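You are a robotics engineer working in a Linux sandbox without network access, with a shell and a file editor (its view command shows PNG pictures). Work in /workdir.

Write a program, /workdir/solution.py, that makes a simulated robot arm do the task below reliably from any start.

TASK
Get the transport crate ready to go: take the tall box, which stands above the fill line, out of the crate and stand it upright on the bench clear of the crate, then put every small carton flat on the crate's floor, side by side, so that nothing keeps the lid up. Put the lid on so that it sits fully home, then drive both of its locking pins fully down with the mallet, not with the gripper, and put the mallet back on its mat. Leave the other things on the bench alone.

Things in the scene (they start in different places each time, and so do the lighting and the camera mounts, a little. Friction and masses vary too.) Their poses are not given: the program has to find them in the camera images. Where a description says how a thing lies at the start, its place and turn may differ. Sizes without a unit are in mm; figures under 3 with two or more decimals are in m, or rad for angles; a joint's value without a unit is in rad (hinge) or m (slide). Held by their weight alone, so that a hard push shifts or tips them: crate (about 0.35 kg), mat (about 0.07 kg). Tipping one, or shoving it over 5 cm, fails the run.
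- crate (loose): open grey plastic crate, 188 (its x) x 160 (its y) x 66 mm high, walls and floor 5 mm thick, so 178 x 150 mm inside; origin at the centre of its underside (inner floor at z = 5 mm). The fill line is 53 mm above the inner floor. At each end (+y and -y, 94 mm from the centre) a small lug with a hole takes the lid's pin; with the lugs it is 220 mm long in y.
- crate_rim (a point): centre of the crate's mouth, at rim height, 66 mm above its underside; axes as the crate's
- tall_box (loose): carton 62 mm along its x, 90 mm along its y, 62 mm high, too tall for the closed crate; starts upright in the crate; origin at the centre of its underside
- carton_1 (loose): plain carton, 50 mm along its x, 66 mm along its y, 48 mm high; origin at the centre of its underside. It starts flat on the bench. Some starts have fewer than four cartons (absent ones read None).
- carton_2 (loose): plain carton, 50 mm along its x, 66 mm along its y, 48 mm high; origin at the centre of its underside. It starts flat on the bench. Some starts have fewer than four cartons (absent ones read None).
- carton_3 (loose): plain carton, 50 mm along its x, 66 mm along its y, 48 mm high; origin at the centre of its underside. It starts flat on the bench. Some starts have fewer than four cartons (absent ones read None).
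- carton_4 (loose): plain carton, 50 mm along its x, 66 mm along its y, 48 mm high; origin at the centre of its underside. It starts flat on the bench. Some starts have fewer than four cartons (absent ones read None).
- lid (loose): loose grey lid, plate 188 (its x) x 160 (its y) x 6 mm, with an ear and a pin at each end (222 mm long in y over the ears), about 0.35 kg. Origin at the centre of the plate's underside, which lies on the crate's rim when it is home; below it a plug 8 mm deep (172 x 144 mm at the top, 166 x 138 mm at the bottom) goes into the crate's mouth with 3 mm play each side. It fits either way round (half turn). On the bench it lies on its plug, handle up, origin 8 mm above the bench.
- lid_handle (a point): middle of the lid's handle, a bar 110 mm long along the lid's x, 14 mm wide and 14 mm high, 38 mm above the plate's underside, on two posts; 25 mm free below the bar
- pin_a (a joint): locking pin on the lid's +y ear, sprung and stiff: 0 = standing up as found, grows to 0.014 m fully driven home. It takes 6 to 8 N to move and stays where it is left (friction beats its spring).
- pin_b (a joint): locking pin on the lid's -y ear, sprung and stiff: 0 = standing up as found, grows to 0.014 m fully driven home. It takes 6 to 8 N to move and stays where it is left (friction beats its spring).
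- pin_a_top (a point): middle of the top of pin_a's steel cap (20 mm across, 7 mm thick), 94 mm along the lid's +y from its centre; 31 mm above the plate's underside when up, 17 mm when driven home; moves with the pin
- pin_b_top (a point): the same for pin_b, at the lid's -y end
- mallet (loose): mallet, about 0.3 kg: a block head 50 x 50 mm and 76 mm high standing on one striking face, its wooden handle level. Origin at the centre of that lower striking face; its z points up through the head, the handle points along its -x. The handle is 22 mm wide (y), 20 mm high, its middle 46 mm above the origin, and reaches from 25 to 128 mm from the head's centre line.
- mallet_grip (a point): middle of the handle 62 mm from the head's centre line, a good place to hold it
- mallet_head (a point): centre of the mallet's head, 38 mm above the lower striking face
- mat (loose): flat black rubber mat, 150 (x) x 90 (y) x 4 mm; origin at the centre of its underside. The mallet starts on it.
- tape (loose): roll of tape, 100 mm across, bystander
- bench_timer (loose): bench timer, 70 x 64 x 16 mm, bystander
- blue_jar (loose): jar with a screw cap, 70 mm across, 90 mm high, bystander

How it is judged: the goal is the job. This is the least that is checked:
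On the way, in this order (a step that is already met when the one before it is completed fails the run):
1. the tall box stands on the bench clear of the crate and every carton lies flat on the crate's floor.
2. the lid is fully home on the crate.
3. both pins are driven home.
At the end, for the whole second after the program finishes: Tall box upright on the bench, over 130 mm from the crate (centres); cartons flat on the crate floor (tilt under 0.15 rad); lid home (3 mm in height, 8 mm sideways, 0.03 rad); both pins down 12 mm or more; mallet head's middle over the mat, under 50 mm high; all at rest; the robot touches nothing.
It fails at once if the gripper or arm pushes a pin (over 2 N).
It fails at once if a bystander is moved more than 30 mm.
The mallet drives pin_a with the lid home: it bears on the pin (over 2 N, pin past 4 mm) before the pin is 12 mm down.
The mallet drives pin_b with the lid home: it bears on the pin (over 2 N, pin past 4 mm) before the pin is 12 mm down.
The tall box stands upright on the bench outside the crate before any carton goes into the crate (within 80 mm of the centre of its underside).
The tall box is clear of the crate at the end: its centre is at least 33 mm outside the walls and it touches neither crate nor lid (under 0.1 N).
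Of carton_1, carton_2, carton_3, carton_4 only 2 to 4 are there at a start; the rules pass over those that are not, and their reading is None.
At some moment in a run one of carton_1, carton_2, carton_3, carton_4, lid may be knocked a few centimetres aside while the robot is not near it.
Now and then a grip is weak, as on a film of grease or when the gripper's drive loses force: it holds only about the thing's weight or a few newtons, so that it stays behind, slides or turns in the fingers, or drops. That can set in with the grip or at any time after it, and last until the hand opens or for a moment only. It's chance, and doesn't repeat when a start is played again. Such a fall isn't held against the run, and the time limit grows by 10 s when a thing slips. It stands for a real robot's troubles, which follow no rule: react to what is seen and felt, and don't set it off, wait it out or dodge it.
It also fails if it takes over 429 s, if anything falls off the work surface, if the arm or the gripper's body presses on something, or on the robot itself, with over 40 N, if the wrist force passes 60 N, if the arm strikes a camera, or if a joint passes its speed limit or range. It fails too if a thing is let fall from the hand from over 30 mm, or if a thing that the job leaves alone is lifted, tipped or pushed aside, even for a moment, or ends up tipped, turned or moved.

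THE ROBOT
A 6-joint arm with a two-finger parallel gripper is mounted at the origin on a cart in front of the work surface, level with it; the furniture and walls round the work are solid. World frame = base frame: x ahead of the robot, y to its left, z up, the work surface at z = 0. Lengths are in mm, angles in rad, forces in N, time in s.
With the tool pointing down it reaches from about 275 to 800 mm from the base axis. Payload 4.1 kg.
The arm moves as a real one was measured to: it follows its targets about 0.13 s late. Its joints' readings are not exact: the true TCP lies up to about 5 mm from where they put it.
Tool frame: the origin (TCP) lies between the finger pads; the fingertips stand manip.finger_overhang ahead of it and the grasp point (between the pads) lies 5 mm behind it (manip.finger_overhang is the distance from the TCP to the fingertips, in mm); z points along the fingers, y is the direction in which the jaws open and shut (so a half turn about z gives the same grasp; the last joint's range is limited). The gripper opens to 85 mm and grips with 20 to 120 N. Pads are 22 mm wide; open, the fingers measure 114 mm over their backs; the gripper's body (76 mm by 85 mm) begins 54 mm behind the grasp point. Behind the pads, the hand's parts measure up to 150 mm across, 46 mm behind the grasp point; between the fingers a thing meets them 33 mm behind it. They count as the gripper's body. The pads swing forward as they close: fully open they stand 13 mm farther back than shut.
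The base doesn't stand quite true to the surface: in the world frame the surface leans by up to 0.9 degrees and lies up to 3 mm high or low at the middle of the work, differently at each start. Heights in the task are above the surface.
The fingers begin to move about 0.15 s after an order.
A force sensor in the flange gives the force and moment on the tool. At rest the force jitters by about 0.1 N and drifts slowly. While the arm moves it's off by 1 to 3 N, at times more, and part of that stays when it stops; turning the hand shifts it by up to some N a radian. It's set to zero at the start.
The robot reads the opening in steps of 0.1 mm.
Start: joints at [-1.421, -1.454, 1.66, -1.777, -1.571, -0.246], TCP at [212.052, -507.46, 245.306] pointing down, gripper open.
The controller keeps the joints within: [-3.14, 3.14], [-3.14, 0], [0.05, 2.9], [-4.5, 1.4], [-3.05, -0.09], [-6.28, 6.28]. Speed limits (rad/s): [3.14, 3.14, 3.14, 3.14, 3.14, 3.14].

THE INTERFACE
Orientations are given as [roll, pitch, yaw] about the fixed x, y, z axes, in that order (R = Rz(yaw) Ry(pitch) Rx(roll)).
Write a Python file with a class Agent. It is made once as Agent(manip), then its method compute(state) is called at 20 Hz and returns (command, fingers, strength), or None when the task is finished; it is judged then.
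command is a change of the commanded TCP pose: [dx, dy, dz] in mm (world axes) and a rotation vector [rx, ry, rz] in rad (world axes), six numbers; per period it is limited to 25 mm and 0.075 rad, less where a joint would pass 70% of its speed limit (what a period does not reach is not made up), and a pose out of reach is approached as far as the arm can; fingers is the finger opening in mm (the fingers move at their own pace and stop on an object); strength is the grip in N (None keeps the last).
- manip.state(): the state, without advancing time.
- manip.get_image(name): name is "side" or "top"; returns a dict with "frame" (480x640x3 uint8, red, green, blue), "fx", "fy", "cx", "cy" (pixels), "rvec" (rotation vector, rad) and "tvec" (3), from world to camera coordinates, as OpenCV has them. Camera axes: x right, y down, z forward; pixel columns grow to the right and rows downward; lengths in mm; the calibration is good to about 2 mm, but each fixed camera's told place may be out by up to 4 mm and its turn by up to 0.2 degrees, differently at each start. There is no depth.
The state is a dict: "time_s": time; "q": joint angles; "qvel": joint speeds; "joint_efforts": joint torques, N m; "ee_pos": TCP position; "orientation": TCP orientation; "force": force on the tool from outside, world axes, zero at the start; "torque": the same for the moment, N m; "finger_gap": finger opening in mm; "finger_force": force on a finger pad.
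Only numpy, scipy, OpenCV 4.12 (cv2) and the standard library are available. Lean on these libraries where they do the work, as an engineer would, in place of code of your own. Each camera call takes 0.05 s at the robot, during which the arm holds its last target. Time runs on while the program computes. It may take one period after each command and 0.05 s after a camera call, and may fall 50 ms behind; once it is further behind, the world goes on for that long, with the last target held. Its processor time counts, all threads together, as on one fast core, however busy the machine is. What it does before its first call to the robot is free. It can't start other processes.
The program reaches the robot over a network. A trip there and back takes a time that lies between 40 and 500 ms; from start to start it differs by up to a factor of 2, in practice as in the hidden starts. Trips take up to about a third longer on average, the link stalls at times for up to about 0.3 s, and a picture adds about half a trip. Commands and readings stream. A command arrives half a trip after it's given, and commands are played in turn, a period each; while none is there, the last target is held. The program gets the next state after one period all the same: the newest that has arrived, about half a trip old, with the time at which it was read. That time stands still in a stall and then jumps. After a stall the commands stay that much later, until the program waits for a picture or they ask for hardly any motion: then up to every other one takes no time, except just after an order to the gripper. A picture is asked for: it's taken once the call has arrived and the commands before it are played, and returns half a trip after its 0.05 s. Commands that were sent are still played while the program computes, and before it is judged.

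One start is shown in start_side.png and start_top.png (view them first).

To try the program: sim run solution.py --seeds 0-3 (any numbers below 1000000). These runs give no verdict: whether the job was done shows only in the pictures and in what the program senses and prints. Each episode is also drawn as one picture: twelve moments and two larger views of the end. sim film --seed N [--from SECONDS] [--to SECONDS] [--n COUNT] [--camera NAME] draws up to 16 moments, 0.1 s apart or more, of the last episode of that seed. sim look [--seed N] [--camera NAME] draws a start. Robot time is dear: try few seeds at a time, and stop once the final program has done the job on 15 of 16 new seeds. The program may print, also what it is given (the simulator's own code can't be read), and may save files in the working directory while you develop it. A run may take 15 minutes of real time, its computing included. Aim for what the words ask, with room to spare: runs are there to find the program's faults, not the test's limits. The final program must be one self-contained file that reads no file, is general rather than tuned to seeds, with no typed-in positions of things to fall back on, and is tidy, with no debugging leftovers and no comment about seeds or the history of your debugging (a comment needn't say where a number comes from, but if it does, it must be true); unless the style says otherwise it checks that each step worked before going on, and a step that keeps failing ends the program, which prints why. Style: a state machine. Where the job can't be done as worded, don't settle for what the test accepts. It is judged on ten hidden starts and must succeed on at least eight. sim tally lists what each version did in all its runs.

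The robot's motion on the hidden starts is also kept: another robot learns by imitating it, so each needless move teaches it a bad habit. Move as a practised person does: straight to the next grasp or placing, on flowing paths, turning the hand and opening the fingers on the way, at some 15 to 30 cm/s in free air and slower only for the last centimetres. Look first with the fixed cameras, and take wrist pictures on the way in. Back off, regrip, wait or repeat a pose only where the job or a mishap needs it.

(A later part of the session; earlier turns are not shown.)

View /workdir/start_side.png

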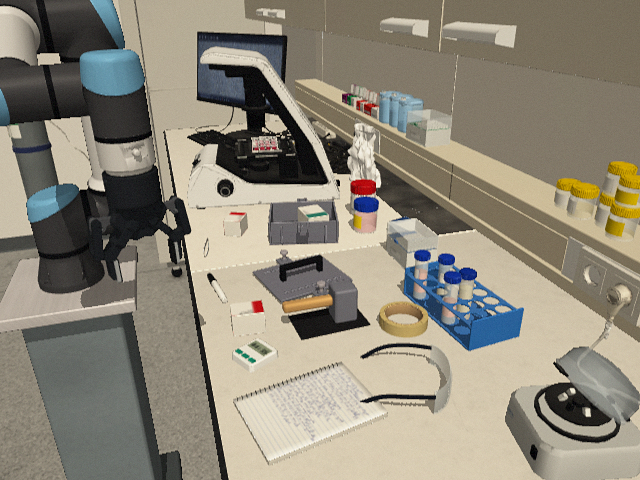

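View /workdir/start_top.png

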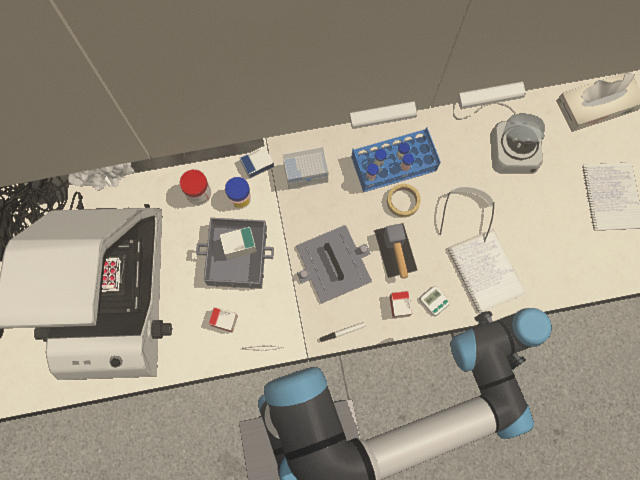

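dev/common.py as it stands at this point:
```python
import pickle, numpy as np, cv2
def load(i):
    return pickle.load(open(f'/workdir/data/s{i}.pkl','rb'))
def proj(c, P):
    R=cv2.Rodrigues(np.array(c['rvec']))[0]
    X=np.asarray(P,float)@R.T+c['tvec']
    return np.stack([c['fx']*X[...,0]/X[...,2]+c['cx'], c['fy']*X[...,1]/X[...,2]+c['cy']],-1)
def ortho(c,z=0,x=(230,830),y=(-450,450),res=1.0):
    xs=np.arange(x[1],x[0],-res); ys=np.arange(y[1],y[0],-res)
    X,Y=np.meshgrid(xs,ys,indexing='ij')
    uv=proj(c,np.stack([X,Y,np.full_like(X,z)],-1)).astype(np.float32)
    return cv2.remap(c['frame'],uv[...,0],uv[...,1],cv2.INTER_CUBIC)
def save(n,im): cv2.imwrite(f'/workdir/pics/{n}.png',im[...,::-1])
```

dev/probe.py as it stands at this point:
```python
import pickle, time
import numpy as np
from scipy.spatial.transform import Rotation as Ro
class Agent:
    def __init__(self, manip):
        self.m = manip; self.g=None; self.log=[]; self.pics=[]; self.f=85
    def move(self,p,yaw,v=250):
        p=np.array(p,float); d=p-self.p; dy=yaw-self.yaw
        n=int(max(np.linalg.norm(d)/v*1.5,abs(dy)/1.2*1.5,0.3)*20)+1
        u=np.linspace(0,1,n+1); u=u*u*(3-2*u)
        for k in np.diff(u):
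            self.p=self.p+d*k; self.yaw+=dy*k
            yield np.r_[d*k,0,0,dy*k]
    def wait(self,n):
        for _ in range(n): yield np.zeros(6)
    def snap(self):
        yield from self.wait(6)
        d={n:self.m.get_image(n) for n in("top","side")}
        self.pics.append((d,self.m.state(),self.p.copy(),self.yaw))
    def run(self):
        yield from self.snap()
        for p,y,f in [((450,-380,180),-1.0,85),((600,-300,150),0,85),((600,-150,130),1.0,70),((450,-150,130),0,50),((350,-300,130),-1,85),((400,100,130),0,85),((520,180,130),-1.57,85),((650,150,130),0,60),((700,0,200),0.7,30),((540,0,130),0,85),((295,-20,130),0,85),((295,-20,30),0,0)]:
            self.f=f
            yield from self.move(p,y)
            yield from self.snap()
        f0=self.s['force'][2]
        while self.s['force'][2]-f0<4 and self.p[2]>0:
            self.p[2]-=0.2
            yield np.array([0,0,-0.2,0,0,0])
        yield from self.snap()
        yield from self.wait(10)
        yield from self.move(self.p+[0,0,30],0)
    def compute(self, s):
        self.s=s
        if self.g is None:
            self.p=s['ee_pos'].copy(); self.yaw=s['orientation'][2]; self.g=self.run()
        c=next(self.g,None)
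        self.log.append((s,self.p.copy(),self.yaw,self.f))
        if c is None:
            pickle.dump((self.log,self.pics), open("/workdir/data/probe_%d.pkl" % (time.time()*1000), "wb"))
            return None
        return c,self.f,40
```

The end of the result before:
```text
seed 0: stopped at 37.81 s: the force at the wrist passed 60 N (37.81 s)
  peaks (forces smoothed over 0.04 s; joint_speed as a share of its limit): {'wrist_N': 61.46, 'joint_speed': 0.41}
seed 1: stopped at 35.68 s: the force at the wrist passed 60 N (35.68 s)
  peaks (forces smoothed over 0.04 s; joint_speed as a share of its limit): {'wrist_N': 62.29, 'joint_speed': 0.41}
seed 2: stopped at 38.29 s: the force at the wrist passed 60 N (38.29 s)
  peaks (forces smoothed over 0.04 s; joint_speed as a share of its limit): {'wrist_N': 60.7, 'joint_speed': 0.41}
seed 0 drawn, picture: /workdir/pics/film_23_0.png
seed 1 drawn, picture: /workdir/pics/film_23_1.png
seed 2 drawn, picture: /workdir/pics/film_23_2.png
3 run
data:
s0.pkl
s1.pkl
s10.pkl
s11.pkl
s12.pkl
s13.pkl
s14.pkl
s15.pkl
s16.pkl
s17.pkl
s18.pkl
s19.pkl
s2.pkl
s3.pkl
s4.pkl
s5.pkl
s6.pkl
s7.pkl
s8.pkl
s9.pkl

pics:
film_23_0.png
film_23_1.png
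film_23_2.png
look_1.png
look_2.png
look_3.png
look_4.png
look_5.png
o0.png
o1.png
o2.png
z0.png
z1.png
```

```bash
cd /workdir; python3 - <<'E'
s=open('dev/probe.py').read()
s=s.replace("""        f0=self.s['force'][2]
        while self.s['force'][2]-f0<4 and self.p[2]>0:
            self.p[2]-=0.2
            yield np.array([0,0,-0.2,0,0,0])
        yield from self.snap()
        yield from self.wait(10)
""","""        self.name="/workdir/data/probe_%d.pkl" % (time.time()*1000)
        pickle.dump((self.log,self.pics), open(self.name, "wb"))
        yield from self.move(self.p-[0,0,8],0)
        yield from self.wait(10)
        f0=self.s['force'][2]
        while self.s['force'][2]-f0<1.5 and self.p[2]>0:
            self.p[2]-=0.075
            yield np.array([0,0,-0.075,0,0,0])
        for i in range(14):
            print(round(self.s['time_s'],2),self.p[2].round(2),self.s['ee_pos'][2].round(2),self.s['force'].round(1))
            yield np.zeros(6)
""").replace('open("/workdir/data/probe_%d.pkl" % (time.time()*1000), "wb"))\n            return','open(self.name,"wb"))\n            return')
open('dev/probe.py','w').write(s)
E
sim run dev/probe.py --seeds 0-2; ls data | grep probe
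```

```text
seed 0: ran (40.4 s, 0.05 s of it while the program computed)
  peaks (forces smoothed over 0.04 s; joint_speed as a share of its limit): {'wrist_N': 49.48, 'joint_speed': 0.41}
  printed:
    37.75 18.4 19.06 [-11.1  -3.5   5.4]
    37.79 18.4 19.03 [-13.4  -2.2  10.2]
    37.83 18.4 19.0 [-15.2  -1.3  14.4]
    37.9 18.4 18.97 [-18.5  -0.   21.5]
    37.94 18.4 18.94 [-20.2   1.   25.9]
    38.0 18.4 18.91 [-22.5   2.1  31.5]
    38.04 18.4 18.89 [-24.7   3.1  35.8]
    38.09 18.4 18.87 [-26.6   4.   40.6]
    38.14 18.4 18.86 [-28.3   4.5  43.5]
    38.19 18.4 18.85 [-28.4   4.6  44.5]
    38.24 18.4 18.86 [-28.7   4.6  45. ]
    38.29 18.4 18.85 [-28.7   5.2  45. ]
    38.34 18.4 18.85 [-28.8   4.7  45.2]
    38.39 18.4 18.85 [-28.7   4.9  44.9]
seed 1: ran (38.39 s, 0.07 s of it while the program computed)
  peaks (forces smoothed over 0.04 s; joint_speed as a share of its limit): {'wrist_N': 42.77, 'joint_speed': 0.41}
  printed:
    35.77 18.1 18.69 [1.3 6.8 2.8]
    35.83 18.1 18.64 [-0.9  8.1  8.3]
    35.88 18.1 18.61 [-3.1  9.4 14.3]
    35.94 18.1 18.58 [-6.3 10.7 20.8]
    35.99 18.1 18.56 [-8.4 11.2 25.8]
    36.04 18.1 18.53 [-10.7  12.6  30.6]
    36.08 18.1 18.51 [-12.1  13.1  34.9]
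    36.13 18.1 18.49 [-13.7  14.1  38. ]
    36.19 18.1 18.48 [-14.3  14.2  39. ]
    36.24 18.1 18.47 [-14.4  14.2  39.2]
    36.28 18.1 18.48 [-14.5  14.1  39.1]
    36.33 18.1 18.48 [-14.5  14.   39.2]
    36.39 18.1 18.49 [-14.4  14.1  39.2]
    36.44 18.1 18.49 [-14.8  14.2  39.2]
seed 2: ran (42.49 s, 0.14 s of it while the program computed)
  peaks (forces smoothed over 0.04 s; joint_speed as a share of its limit): {'wrist_N': 47.78, 'joint_speed': 0.41}
  printed:
    39.83 14.58 15.23 [-1.6  3.1  3.3]
    39.88 14.58 15.19 [-3.5  3.9  8.7]
    39.92 14.58 15.14 [-5.8  4.9 13.8]
    39.98 14.58 15.12 [-8.2  6.  18.8]
    40.02 14.58 15.09 [-10.5   6.9  24.3]
    40.08 14.58 15.06 [-12.9   8.2  29.4]
    40.12 14.58 15.04 [-15.    9.1  34.5]
    40.17 14.58 15.01 [-17.1   9.9  39.6]
    40.23 14.58 15.0 [-18.   10.4  42.2]
    40.27 14.58 15.0 [-19.1  10.7  42.9]
    40.33 14.58 15.0 [-18.7  10.9  43.4]
    40.38 14.58 15.0 [-18.8  11.2  43.5]
    40.38 14.58 15.0 [-19.   10.9  43.4]
    40.48 14.58 15.0 [-18.9  10.7  43.4]
seed 0 drawn, picture: /workdir/pics/film_26_0.png
seed 1 drawn, picture: /workdir/pics/film_26_1.png
seed 2 drawn, picture: /workdir/pics/film_26_2.png
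3 run
probe_1799218656487.pkl
probe_1799218657957.pkl
probe_1799218659572.pkl
```

```bash
cd /workdir/dev; cat > v3.py <<'E'
from common import *
import glob
from scipy.spatial.transform import Rotation as Ro
def fk(q,d=(162.5,0,0,133.3,99.7,99.6),a=(0,-425,-392.2,0,0,0)):
    al=(np.pi/2,0,0,np.pi/2,-np.pi/2,0); T=np.diag([-1.,-1,1,1]); out=[]
    for i in range(6):
        c,s,ca,sa=np.cos(q[i]),np.sin(q[i]),np.cos(al[i]),np.sin(al[i])
        T=T@np.array([[c,-s*ca,s*sa,a[i]*c],[s,c*ca,-c*sa,a[i]*s],[0,sa,ca,d[i]],[0,0,0,1]]); out.append(T)
    return out
if __name__=='__main__':
  F=sorted(glob.glob('../data/probe*'))
  log,pics=pickle.load(open(F[0],'rb'))
  for d,s,p,y in pics:
    T=fk(s['q'])[-1]
    R=Ro.from_euler('xyz',s['orientation']).as_matrix()
    print((T[:3,:3].T@(s['ee_pos']-T[:3,3])).round(2),Ro.from_matrix(T[:3,:3].T@R).as_rotvec().round(4),(s['ee_pos']-p).round(2),s['force'].round(1),s['torque'].round(2),s['finger_gap'],s['q'].round(2))
  for n,(a,b,c,e) in (('top',(100,420,130,540)),('side',(40,400,80,490))):
    ims=[d[n]['frame'][a:b,c:e] for d,*_ in pics[1:13]]
    save('p_'+n,np.vstack([np.hstack(ims[j*4:j*4+4]) for j in range(3)]))
  for f in F:
    log,pics=pickle.load(open(f,'rb'))
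    for s,p,y,f in log[5:60:3]: print(round(s['time_s'],2),p.round(1),s['ee_pos'].round(1),s['force'].round(1))
    break
E
python3 v3.py
```

View /workdir/pics/p_top.png

View /workdir/pics/p_side.png

```text
[ -0.65  -0.27 159.26] [ 0.     -0.     -1.5708] [ 0.   -0.01  0.01] [ 0.1  0.  -0.2] [0.01 0.01 0.  ] 84.993 [-1.42 -1.45  1.66 -1.78 -1.57 -0.25]
[-7.1000e-01 -6.0000e-02  1.5923e+02] [ 0.     -0.     -1.5708] [-0. -0. -0.] [ 0.3 -0.2  0.2] [-0. -0. -0.] 84.993 [-0.93 -1.32  1.67 -1.92 -1.57  0.07]
[ -0.48  -0.52 159.23] [-0.      0.     -1.5708] [ 0.   -0.    0.01] [-0.5  2.   0.5] [-0.02 -0.01 -0.02] 84.993 [-0.66 -1.11  1.46 -1.92 -1.57 -0.66]
[ 4.0000e-02 -7.1000e-01  1.5921e+02] [-0.     -0.     -1.5708] [-0.   -0.01  0.01] [-2.   2.6  0.1] [-0.01 -0.03  0.01] 69.98700000000001 [-0.46 -1.21  1.66 -2.02 -1.57 -1.46]
[ -0.5  -0.5 159.2] [-0.      0.     -1.5708] [ 0.   -0.01  0.02] [0.1 2.3 0. ] [ 0.    0.   -0.01] 50.061 [-0.61 -1.53  2.06 -2.1  -1.57 -0.61]
[-7.000e-01 -1.300e-01  1.592e+02] [ 0.      0.     -1.5708] [-0.   -0.01  0.02] [0.6 0.6 0.1] [-0.   -0.   -0.01] 84.993 [-1.   -1.56  2.09 -2.1  -1.57 -0.  ]
[ -0.69  -0.19 159.2 ] [ 0.     -0.     -1.5708] [-0.    0.    0.01] [-0.6  1.9 -0. ] [ 0.01  0.   -0.02] 84.993 [-0.09 -1.69  2.21 -2.09 -1.57 -0.09]
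[-6.000e-02  7.100e-01  1.592e+02] [ 0.      0.     -1.5708] [-0.   -0.01  0.01] [-0.8 -1.1 -0.1] [ 0.03 -0.02  0.01] 84.993 [ 0.09 -1.36  1.86 -2.07 -1.57  1.66]
[-7.0000e-01 -1.0000e-01  1.5922e+02] [ 0.      0.     -1.5708] [ 0.01 -0.01  0.02] [-0.6  2.1  0.3] [-0.01 -0.   -0.02] 60.024 [ 0.02 -1.1   1.5  -1.97 -1.57  0.02]
[ -0.36  -0.61 159.26] [-0.      0.     -1.5708] [ 0.   -0.01  0.02] [-1.6  3.2  0. ] [-0.03 -0.02 -0.  ] 30.012 [-0.19 -1.07  1.27 -1.77 -1.57 -0.89]
[ -0.65  -0.3  159.2 ] [ 0.      0.     -1.5708] [-0.   -0.01  0.01] [0.3 2.3 0.1] [-0.02 -0.01 -0.01] 84.993 [-0.25 -1.38  1.89 -2.08 -1.57 -0.25]
[ -0.54  -0.46 159.22] [-0.      0.     -1.5708] [-0.01 -0.    0.  ] [ 0.3  2.3 -0.2] [-0.02  0.01 -0.01] 84.993 [-0.54 -2.06  2.45 -1.96 -1.57 -0.54]
[ -0.52  -0.5  159.15] [ 0.     -0.     -1.5708] [-0.01 -0.    0.  ] [-0.8  2.2  0.4] [-0.02 -0.01  0.  ] 0.0 [-0.54 -1.82  2.64 -2.39 -1.57 -0.54]
0.11 [ 212.1 -507.5  245.3] [ 212.1 -507.5  245.3] [-0.2 -0.3  0.1]
1.2 [ 217.3 -504.7  243.9] [ 212.1 -507.5  245.3] [-0.3  0.1 -0.2]
1.36 [ 231.7 -496.9  239.9] [ 212.  -507.5  245.3] [-0.2 -0.3 -0.1]
1.51 [ 253.2 -485.4  234. ] [ 212.4 -507.3  245.2] [-0.5 -0.3 -0.1]
1.66 [ 280.1 -471.   226.6] [ 217.8 -504.4  243.7] [-1.2 -0.8 -0. ]
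1.81 [ 310.1 -454.9  218.4] [ 231.6 -497.1  239.9] [-0.1 -0.4 -0.6]
1.96 [ 341.5 -438.1  209.8] [ 252.7 -485.9  234.1] [-1.3 -0.3  0.4]
2.1 [ 372.2 -421.7  201.3] [ 277.6 -472.6  227.3] [ 0.  -0.3 -0.4]
2.26 [ 400.4 -406.6  193.6] [ 309.  -455.9  218.7] [-0.4 -0.3  0.1]
2.41 [ 423.9 -394.   187.2] [ 340.1 -439.2  210.2] [-1.   0.9  0.2]
2.56 [ 440.9 -384.9  182.5] [ 370.7 -422.8  201.8] [ 0.1 -0.1  0.8]
2.71 [ 449.4 -380.3  180.2] [ 398.7 -407.7  194.1] [-0.   1.  -0.7]
2.86 [ 450. -380.  180.] [ 422.3 -395.   187.6] [-0.3  0.6 -0.6]
3.0 [ 450. -380.  180.] [ 438.7 -386.1  183.1] [0.7 0.  0.4]
4.11 [ 452.5 -378.7  179.5] [ 450. -380.  180.] [0.1 0.3 0.3]
4.27 [ 464.5 -372.3  177.1] [ 450. -380.  180.] [ 0.2 -0.1  0.3]
4.42 [ 483.9 -361.9  173.2] [ 450. -380.  180.] [ 0.1 -0.3  0.6]
4.57 [ 507.8 -349.2  168.4] [ 453.2 -378.4  179.4] [-0.1  0.2  0.1]
4.72 [ 533.6 -335.4  163.3] [ 464.6 -372.3  177.1] [ 0.2 -0.5  1.2]
```

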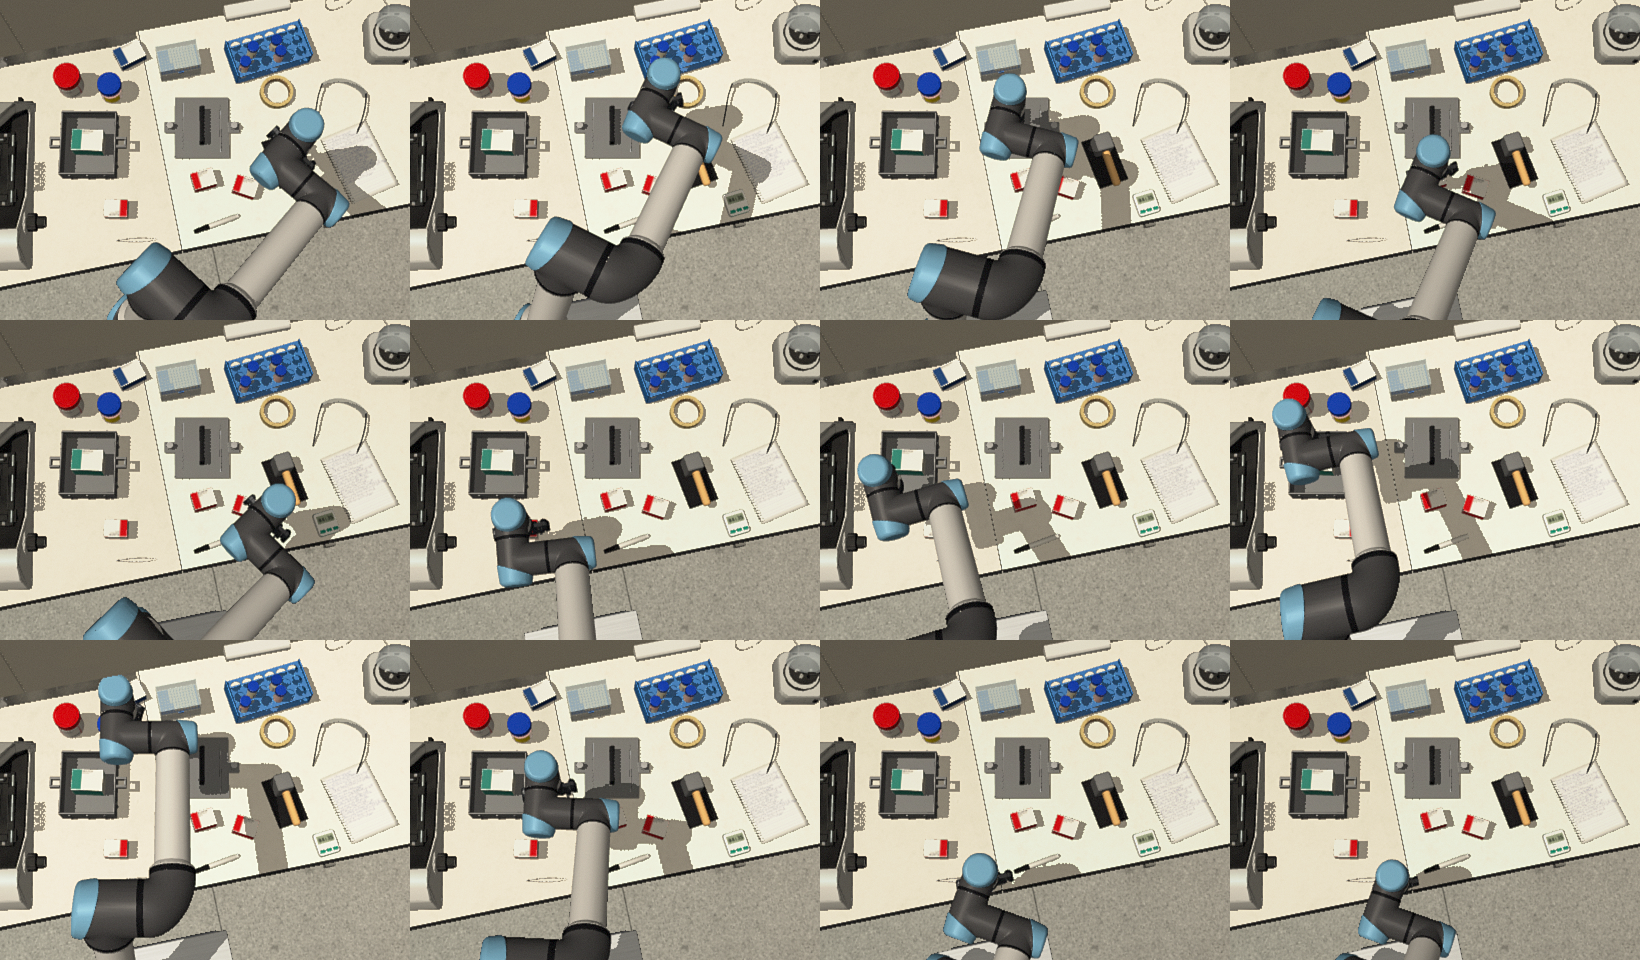

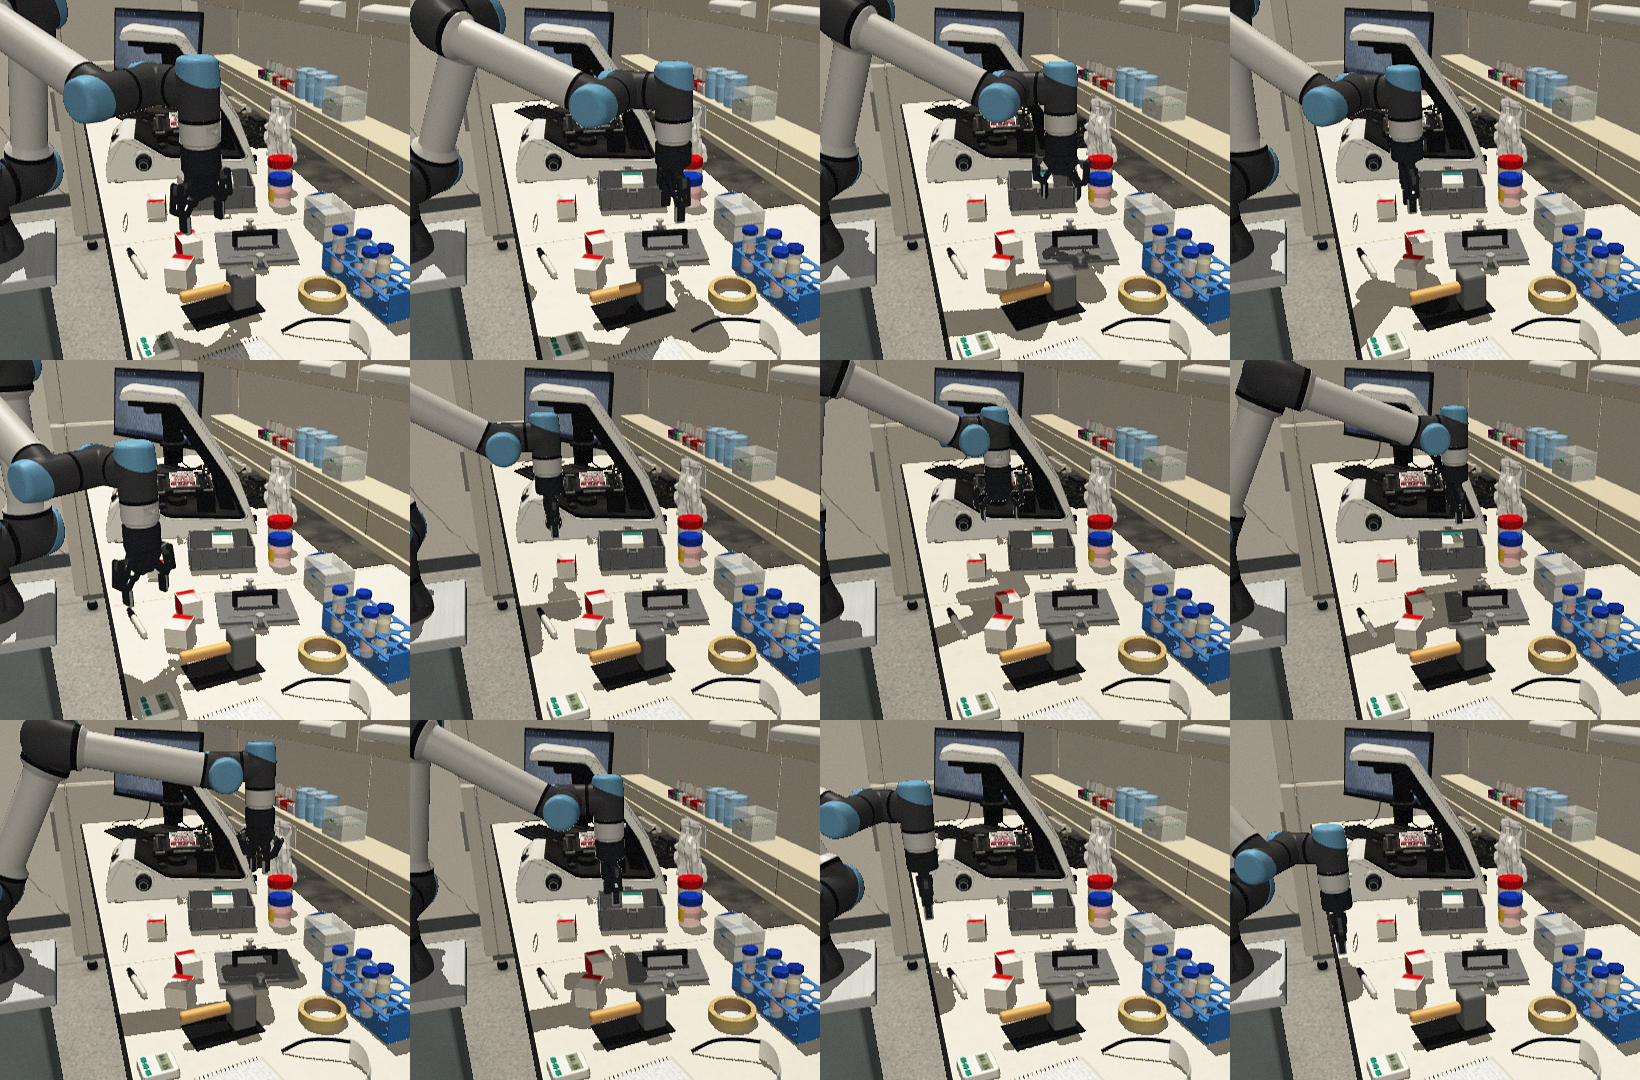

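```bash
cd /workdir/dev; cat > v4.py <<'E'
from common import *
from v3 import fk
import glob
F=sorted(glob.glob('../data/probe*'))
rows=[];rows2=[]
for f in F[:2]:
  log,pics=pickle.load(open(f,'rb'))
  ims=[];ims2=[]
  for k in (0,1,3,7,12):
    d,s,p,y=pics[k]
    T=fk(s['q'],d=(163,0,0,134,100,100),a=(0,-425,-392,0,0,0))
    print((T[-1][:3,:3].T@(s['ee_pos']-T[-1][:3,3])).round(2))
    u,v=proj(d['side'],s['ee_pos']+[0,0,160]).astype(int)
    im=cv2.copyMakeBorder(d['side']['frame'],200,200,200,200,0)
    ims.append(cv2.resize(im[v+90:v+290,u+155:u+245],None,fx=4,fy=4,interpolation=0))
    u,v=proj(d['top'],T[4][:3,3]).astype(int)
    ims2.append(cv2.resize(d['top']['frame'][v-30:v+60,u-40:u+50],None,fx=4,fy=4,interpolation=0))
  rows.append(np.hstack(ims)); rows2.append(np.hstack(ims2))
save('w',np.vstack([rows[0],rows2[0],rows2[1]]))
d,_,_=load(5); d2,_,_=load(6)
save('c',np.vstack([cv2.resize(x['side']['frame'][240:360,200:360],None,fx=8,fy=8,interpolation=0) for x in (d,d2)]))
E
python3 v4.py
```

View /workdir/pics/w.png

View /workdir/pics/c.png

```text
[  0.   -0.  159.4]
[  0.   -0.  159.4]
[ -0.    0.  159.4]
[ -0.   -0.  159.4]
[  0.   -0.  159.4]
[  0.   -0.  159.4]
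[  0.   -0.  159.4]
[ -0.    0.  159.4]
[ -0.   -0.  159.4]
[  0.   -0.  159.4]
```

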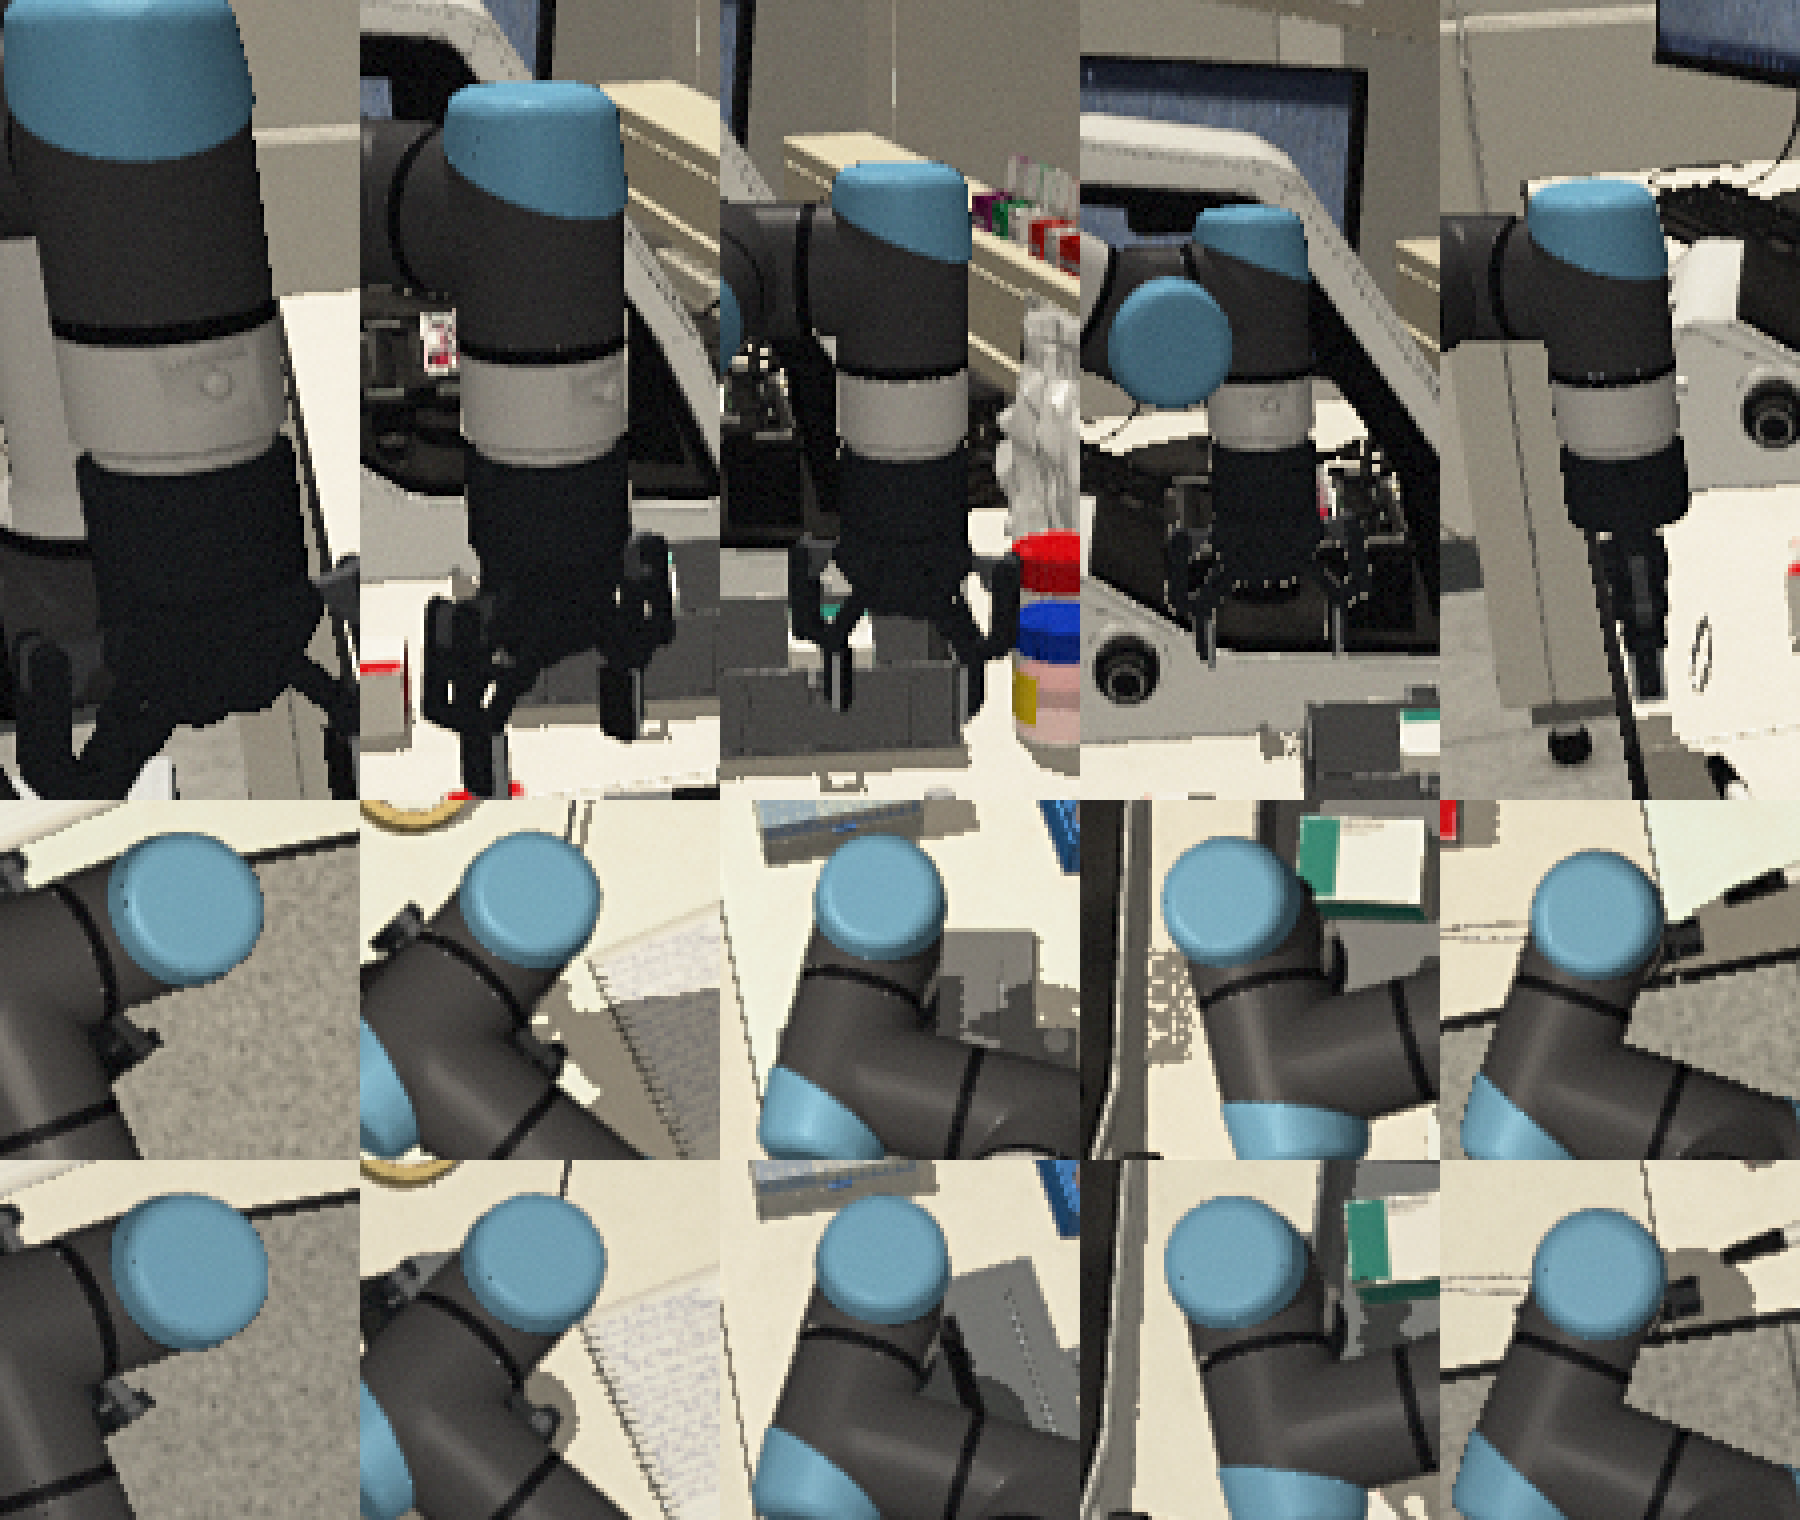

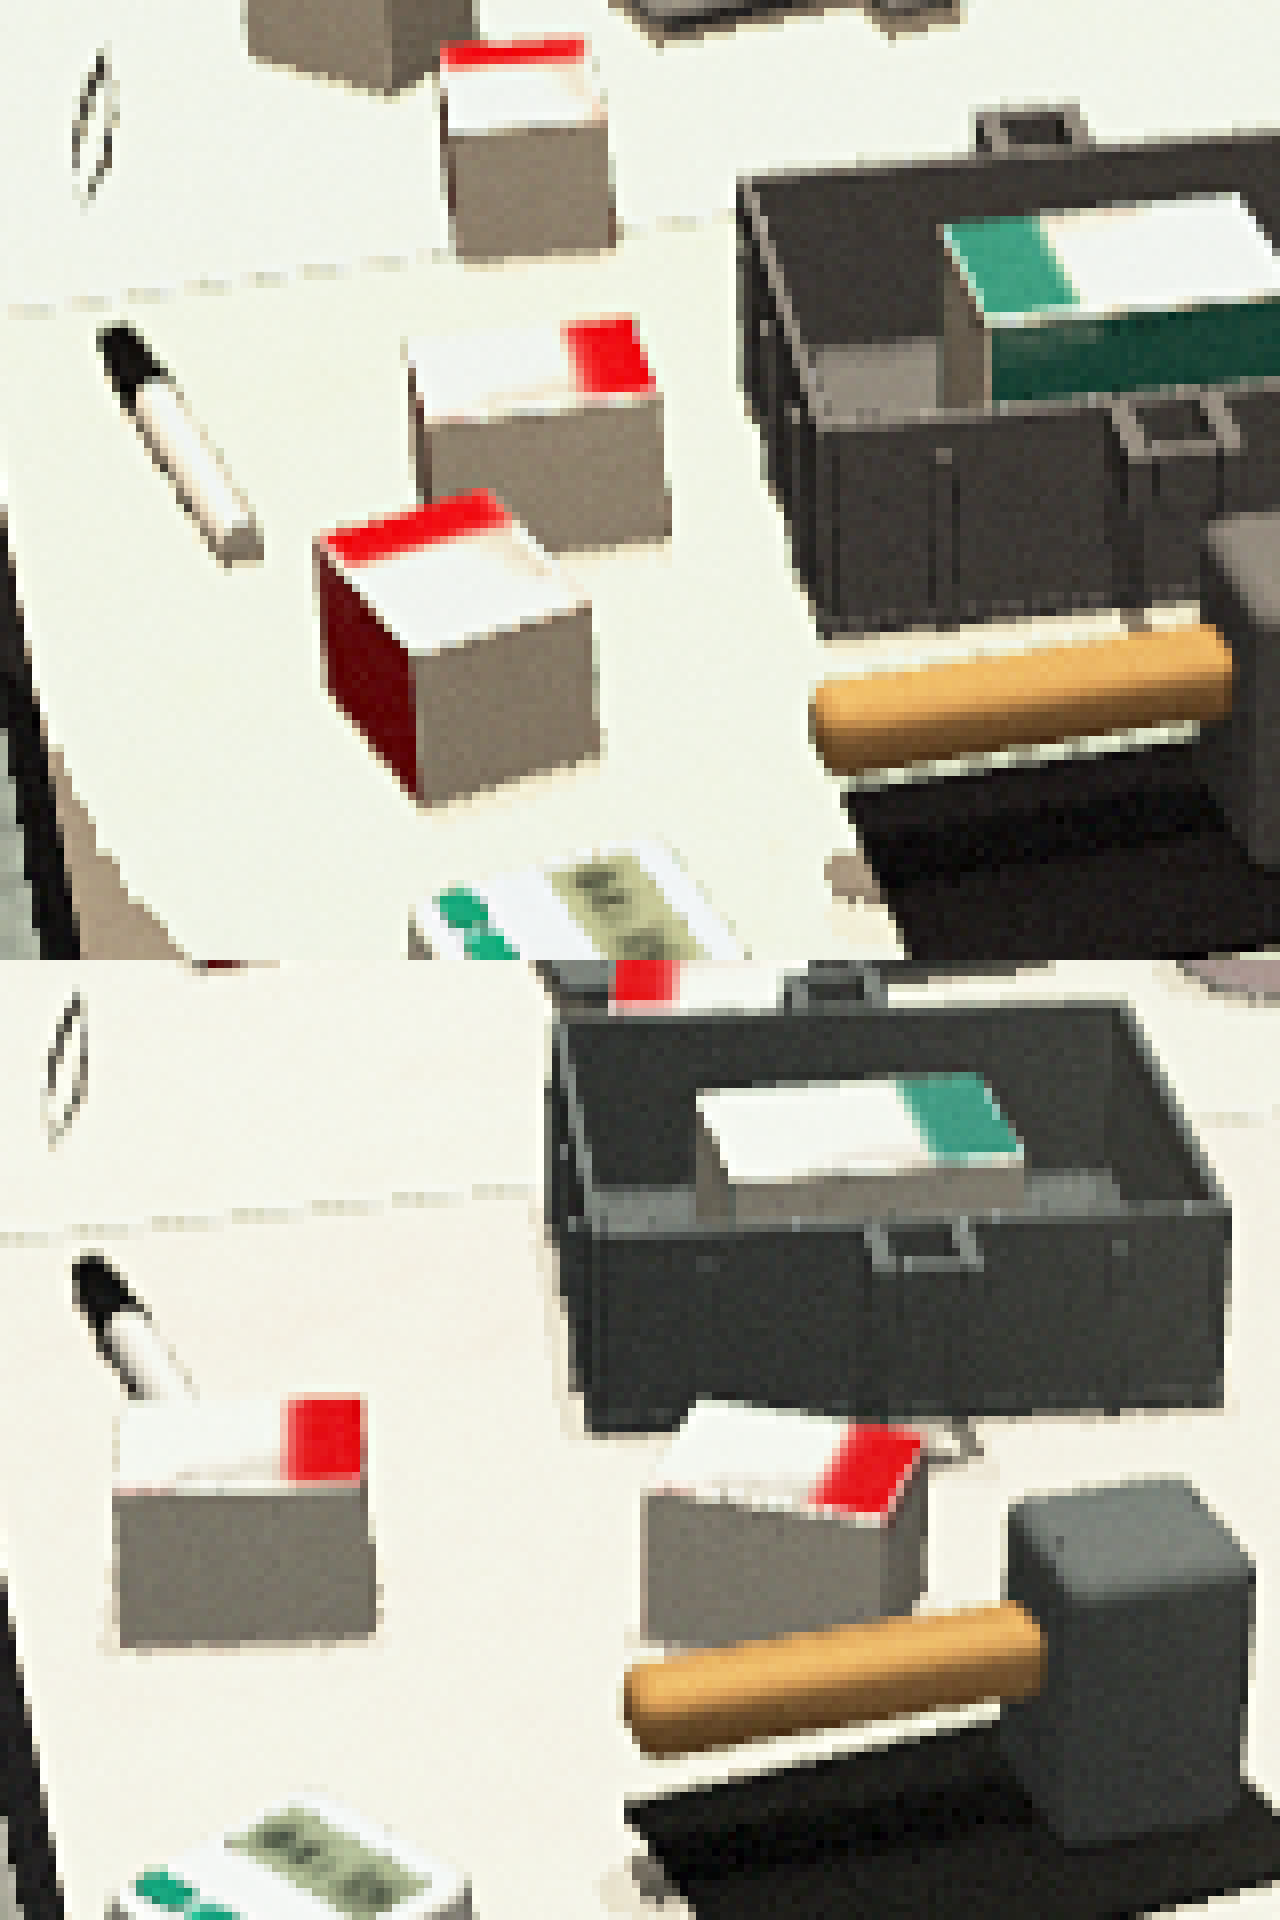

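```bash
cd /workdir/dev; cat > capfit.py <<'E'
from common import *
import glob
from scipy.spatial.transform import Rotation as Ro
from scipy.optimize import least_squares
from v3 import fk as fk0
def fk(q): return fk0(q,d=(163,0,0,134,100,100),a=(0,-425,-392,0,0,0))
ang=np.linspace(0,2*np.pi,48,endpoint=False)
def cap_frames(q):
    T=fk(q); o=[t[:3,3] for t in T]; z=[t[:3,2] for t in T]
    fa=(o[2]-o[1])/392
    return [(o[2],-z[2],fa),(o[3],-z[3],z[2]),(o[4],-z[4],z[3])]
def cap_pts(fr,sh,k):
    o,a,b=fr; c=np.cross(a,b)
    h1,r1,h2,r2,h3,r3,sl,dA,dB,e1,e2=sh
    o=o+a*(dA,dB,0)[k]
    rad=np.cos(ang)[:,None]*b+np.sin(ang)[:,None]*c
    P=np.vstack([o+a*h1+r1*rad+e1*b,o+a*h2+r2*rad+e1*b,o+a*(h3-sl*np.cos(ang))[:,None]+r3*rad+e2*b])
    return P,np.vstack([rad*0+a,rad,rad])
def cam(c,e):
    R=cv2.Rodrigues(c['rvec'])[0]; C=-R.T@c['tvec']
    return R@Ro.from_rotvec(e[3:]).as_matrix().T, C+e[:3]
def pr(c,RC,P):
    X=(P-RC[1])@RC[0].T
    return X[:,:2]/X[:,2:]*c['fx']+[c['cx'],c['cy']]
def outline(c,RC,fr,sh,k):
    P,N=cap_pts(fr,sh,k); uv=pr(c,RC,P)
    v=RC[1]-fr[0]; v/=np.linalg.norm(v)
    ok=np.ones(len(P),bool); ok[96:]=(N[96:]@v+0.12*(fr[1]@v))>-0.05
    idx=np.flatnonzero(ok)[cv2.convexHull(uv[ok].astype(np.float32),returnPoints=False)[:,0]]
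    a=uv[idx]; b=np.roll(a,-1,0); L=np.linalg.norm(b-a,axis=1); s=np.r_[0,np.cumsum(L)]
    t=np.linspace(0,s[-1],40,endpoint=False); j=np.searchsorted(s,t,'right')-1; w=(t-s[j])/L[j]
    d=(b-a)[j]/L[j,None]; n=np.c_[d[:,1],-d[:,0]]; p=a[j]+w[:,None]*(b-a)[j]
    n*=np.sign(((p-a.mean(0))*n).sum(1))[:,None]
    return idx[j],np.roll(idx,-1)[j],w,p,n
def edges(ch,p,n,reach):
    s=np.arange(-reach-2,reach+2.01,0.25)
    uv=(p[:,None]+s[:,None]*n[:,None]).astype(np.float32)
    pf=cv2.remap(ch,uv[...,0],uv[...,1],cv2.INTER_LINEAR)
    g=pf[:,:-8]-pf[:,8:]; s=s[4:-4]
    k=g[:,4:-4].argmax(1)+4; r=np.arange(len(p)); pk=g[r,k]
    w=np.clip(g-0.5*pk[:,None],0,None)*(abs(s-s[k][:,None])<2)
    return (w*s).sum(1)/(w.sum(1)+1e-6),pk
runs=[[(d,s['q']) for d,s,*_ in pickle.load(open(f,'rb'))[1]] for f in sorted(glob.glob('../data/probe*'))]
runs+=[[(load(i)[0],load(i)[2]['q'])] for i in range(20)]
sh=np.array([56,28,50,34,25,38,14,0,0,0,0.]); E=np.zeros((len(runs),17))
sig=np.r_[[2.3]*3,[.002]*3,[2.3]*3,[.002]*3,[.002]*5]
def measure(reach):
    M=[]
    for r,run in enumerate(runs):
        for j,(d,q) in enumerate(run):
            F=cap_frames(q+np.r_[E[r,12:],0])
            for ci,nme in enumerate(('top','side')):
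                c=d[nme]; RC=cam(c,E[r,ci*6:ci*6+6]); f=c['frame'].astype(np.float32); ch=f[...,1]-f[...,0]
                for k in range(3):
                    if nme=='side' and k==1: continue
                    v=RC[1]-F[k][0]
                    if v@F[k][1]/np.linalg.norm(v)<-0.3: continue
                    i0,i1,w,p,n=outline(c,RC,F[k],sh,k)
                    off,pk=edges(ch,p,n,reach); ok=pk>20
                    if ok.sum()>20: M.append((r,j,ci,k,i0[ok],i1[ok],w[ok],(p+off[:,None]*n)[ok],n[ok]))
    return M
def res1(m,sh,e):
    r,j,ci,k,i0,i1,w,p,n=m; d,q=runs[r][j]; c=d[('top','side')[ci]]
    P,_=cap_pts(cap_frames(q+np.r_[e[12:],0])[k],sh,k)
    uv=pr(c,cam(c,e[ci*6:ci*6+6]),P[i0]*(1-w[:,None])+P[i1]*w[:,None])
    return ((uv-p)*n).sum(1)
import sys
if len(sys.argv)>1: sig[12:]=float(sys.argv[1])
for it,reach in enumerate((7,6,4,3,2,2,2)):
    M=measure(reach); n=len(sh)+E.size; H=np.zeros((n,n)); g=np.zeros(n); allr=[]
    for m in M:
        r=m[0]; r0=res1(m,sh,E[r]); x=np.r_[sh,E[r]]; J=[]
        st=np.r_[np.full(len(sh),.1),sig*.05]
        for i in range(len(x)):
            y=x.copy(); y[i]+=st[i]; J.append((res1(m,y[:len(sh)],y[len(sh):])-r0)/st[i])
        J=np.array(J).T; w=1/(1+(r0/(reach*.35))**2)/0.8**2
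        ix=np.r_[np.arange(len(sh)),len(sh)+r*17+np.arange(17)]
        H[np.ix_(ix,ix)]+=J.T@(J*w[:,None]); g[ix]+=J.T@(w*r0); allr.append(r0)
    pw=np.r_[np.full(len(sh),.02),np.tile(1/sig**2,len(runs))]; H+=np.diag(pw); g+=pw*np.r_[sh*0,E.ravel()]
    dx=-np.linalg.solve(H,g); sh+=dx[:len(sh)]; E+=dx[len(sh):].reshape(E.shape)
    print(it,sh.round(1),np.median(abs(np.concatenate(allr))).round(3))
np.set_printoptions(linewidth=200,suppress=True)
print((E[:3]/sig).round(2)); print('mean',(E/sig).mean(0).round(2)); print('sd',(E/sig).std(0).round(2))
for ci in (0,1):
  for k in range(3):
    S=[]
    for m in M:
        if m[0]<3 and m[2]==ci and m[3]==k:
            r0=res1(m,sh,E[m[0]]); S.append(least_squares(lambda t:m[8]@t-r0,[0,0],loss='cauchy',f_scale=.5).x)
    if S: print(ci,k,len(S),np.mean(S,0).round(2),np.std(S,0).round(2))
for r in range(3):
    out=[]
    for d,q in runs[r][1:]:
        T0,T1=fk(q)[-1],fk(q+np.r_[E[r,12:],0])[-1]
        out.append((T1-T0)@[0,0,159.4,1])
    print(np.array(out)[:,:3].mean(0).round(1),np.array(out)[:,:3].std(0).round(1))
pickle.dump((sh,E),open('capfit.pkl','wb'))
E
time python3 capfit.py; python3 capfit.py 1e-5 | tail -22
```

```text
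0 [54.8 28.2 48.9 34.8 24.5 39.3 16.4 -2.2 -0.1 -1.7 -1. ] 1.489
1 [54.8 29.5 48.6 35.5 24.5 39.6 17.2 -3.6 -0.4 -2.  -1. ] 0.483
2 [54.9 30.3 48.3 35.7 24.2 39.6 17.3 -4.5 -0.5 -2.1 -1. ] 0.394
3 [55.  30.7 48.1 35.9 23.9 39.5 17.1 -5.2 -0.5 -2.1 -0.9] 0.337
4 [55.2 30.7 48.1 36.  23.5 39.3 16.6 -6.  -0.6 -2.1 -0.7] 0.278
5 [55.4 30.6 48.2 36.1 23.2 39.2 16.2 -6.7 -0.6 -2.1 -0.6] 0.215
6 [55.4 30.5 48.3 36.1 23.  39.2 15.9 -6.9 -0.6 -2.1 -0.5] 0.173
[[-0.84  0.29 -0.49 -0.68  0.57  0.56 -0.23  0.15  0.8  -1.66  0.78 -0.85  0.53  2.98 -0.03 -0.67  0.7 ]
 [-0.89  0.14 -0.37 -0.33  0.33  0.82 -0.64  0.03  0.86 -0.77 -1.62 -0.17  0.07  3.19  0.3  -1.35  0.58]
 [ 0.02 -0.55  0.65 -1.29 -0.82  0.04 -0.93  0.8   0.09  0.44 -0.86  0.74  0.14  2.85  0.04 -0.93  0.44]]
mean [-0.13  0.13  0.6  -0.14 -0.02 -0.13 -0.09  0.69  0.44  0.03  0.03 -0.03  0.11  1.2   0.49  0.08  0.09]
sd [0.49 0.44 0.45 0.58 0.54 0.33 0.44 0.35 0.44 0.53 0.5  0.38 0.28 0.72 0.25 0.45 0.19]
0 0 39 [0.02 0.1 ] [0.11 0.09]
0 1 39 [ 0.01 -0.03] [0.09 0.14]
0 2 39 [ 0.05 -0.04] [0.08 0.07]
1 0 37 [-0.06 -0.03] [0.09 0.1 ]
1 2 39 [0.09 0.04] [0.07 0.09]
[ 0.4  0.8 -2.8] [0.3 0.2 0.8]
[ 0.3  0.2 -3.2] [0.2 0.2 0.9]
[ 0.3  0.2 -2.7] [0.2 0.2 0.8]
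0 [54.4 28.3 48.3 34.8 23.9 39.2 16.4 -2.3 -0.6 -1.1 -0.3] 1.489
1 [54.4 29.6 48.  35.5 23.9 39.5 17.1 -3.7 -0.8 -1.5 -0.3] 0.501
2 [54.6 30.4 47.8 35.7 23.7 39.5 17.2 -4.6 -0.9 -1.6 -0.4] 0.421
3 [54.7 30.7 47.6 35.9 23.5 39.4 17.  -5.3 -0.9 -1.7 -0.4] 0.363
4 [55.  30.8 47.6 36.  23.2 39.3 16.5 -6.2 -0.9 -1.8 -0.3] 0.304
5 [55.1 30.8 47.6 36.1 22.9 39.2 16.1 -6.7 -0.9 -1.8 -0.2] 0.244
6 [55.2 30.7 47.7 36.1 22.7 39.1 15.8 -7.  -0.9 -1.8 -0.1] 0.204
[[-1.35  0.72 -0.55 -0.87  0.25  0.09 -0.75  0.6   2.67 -2.81 -1.29 -0.6   0.01  0.1  -0.01 -0.    0.  ]
 [-1.51  0.6  -0.31 -0.52 -0.1   0.79 -0.54  0.81  2.91 -2.01 -3.74  0.58 -0.    0.12 -0.01 -0.01 -0.  ]
 [-0.52 -0.24  0.66 -1.38 -1.16 -0.05 -1.11  1.35  1.93 -0.7  -2.8   1.28 -0.    0.1  -0.01 -0.01 -0.  ]]
mean [-0.19  0.14  0.57 -0.19 -0.13 -0.29 -0.17  1.01  1.06  0.07 -0.29  0.03  0.    0.02  0.    0.   -0.  ]
sd [0.6  0.45 0.45 0.6  0.55 0.38 0.52 0.32 0.74 0.87 1.   0.46 0.   0.03 0.   0.   0.  ]
0 0 39 [0.07 0.16] [0.17 0.14]
0 1 39 [-0.06 -0.09] [0.12 0.18]
0 2 39 [ 0.1  -0.05] [0.12 0.15]
1 0 37 [-0.09 -0.06] [0.09 0.27]
1 2 39 [0.15 0.04] [0.11 0.24]
[ 0.  0. -0.] [0. 0. 0.]
[ 0. -0. -0.] [0. 0. 0.]
[ 0. -0. -0.] [0. 0. 0.]

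real	0m27.266s
user	0m24.767s
sys	0m2.767s
```

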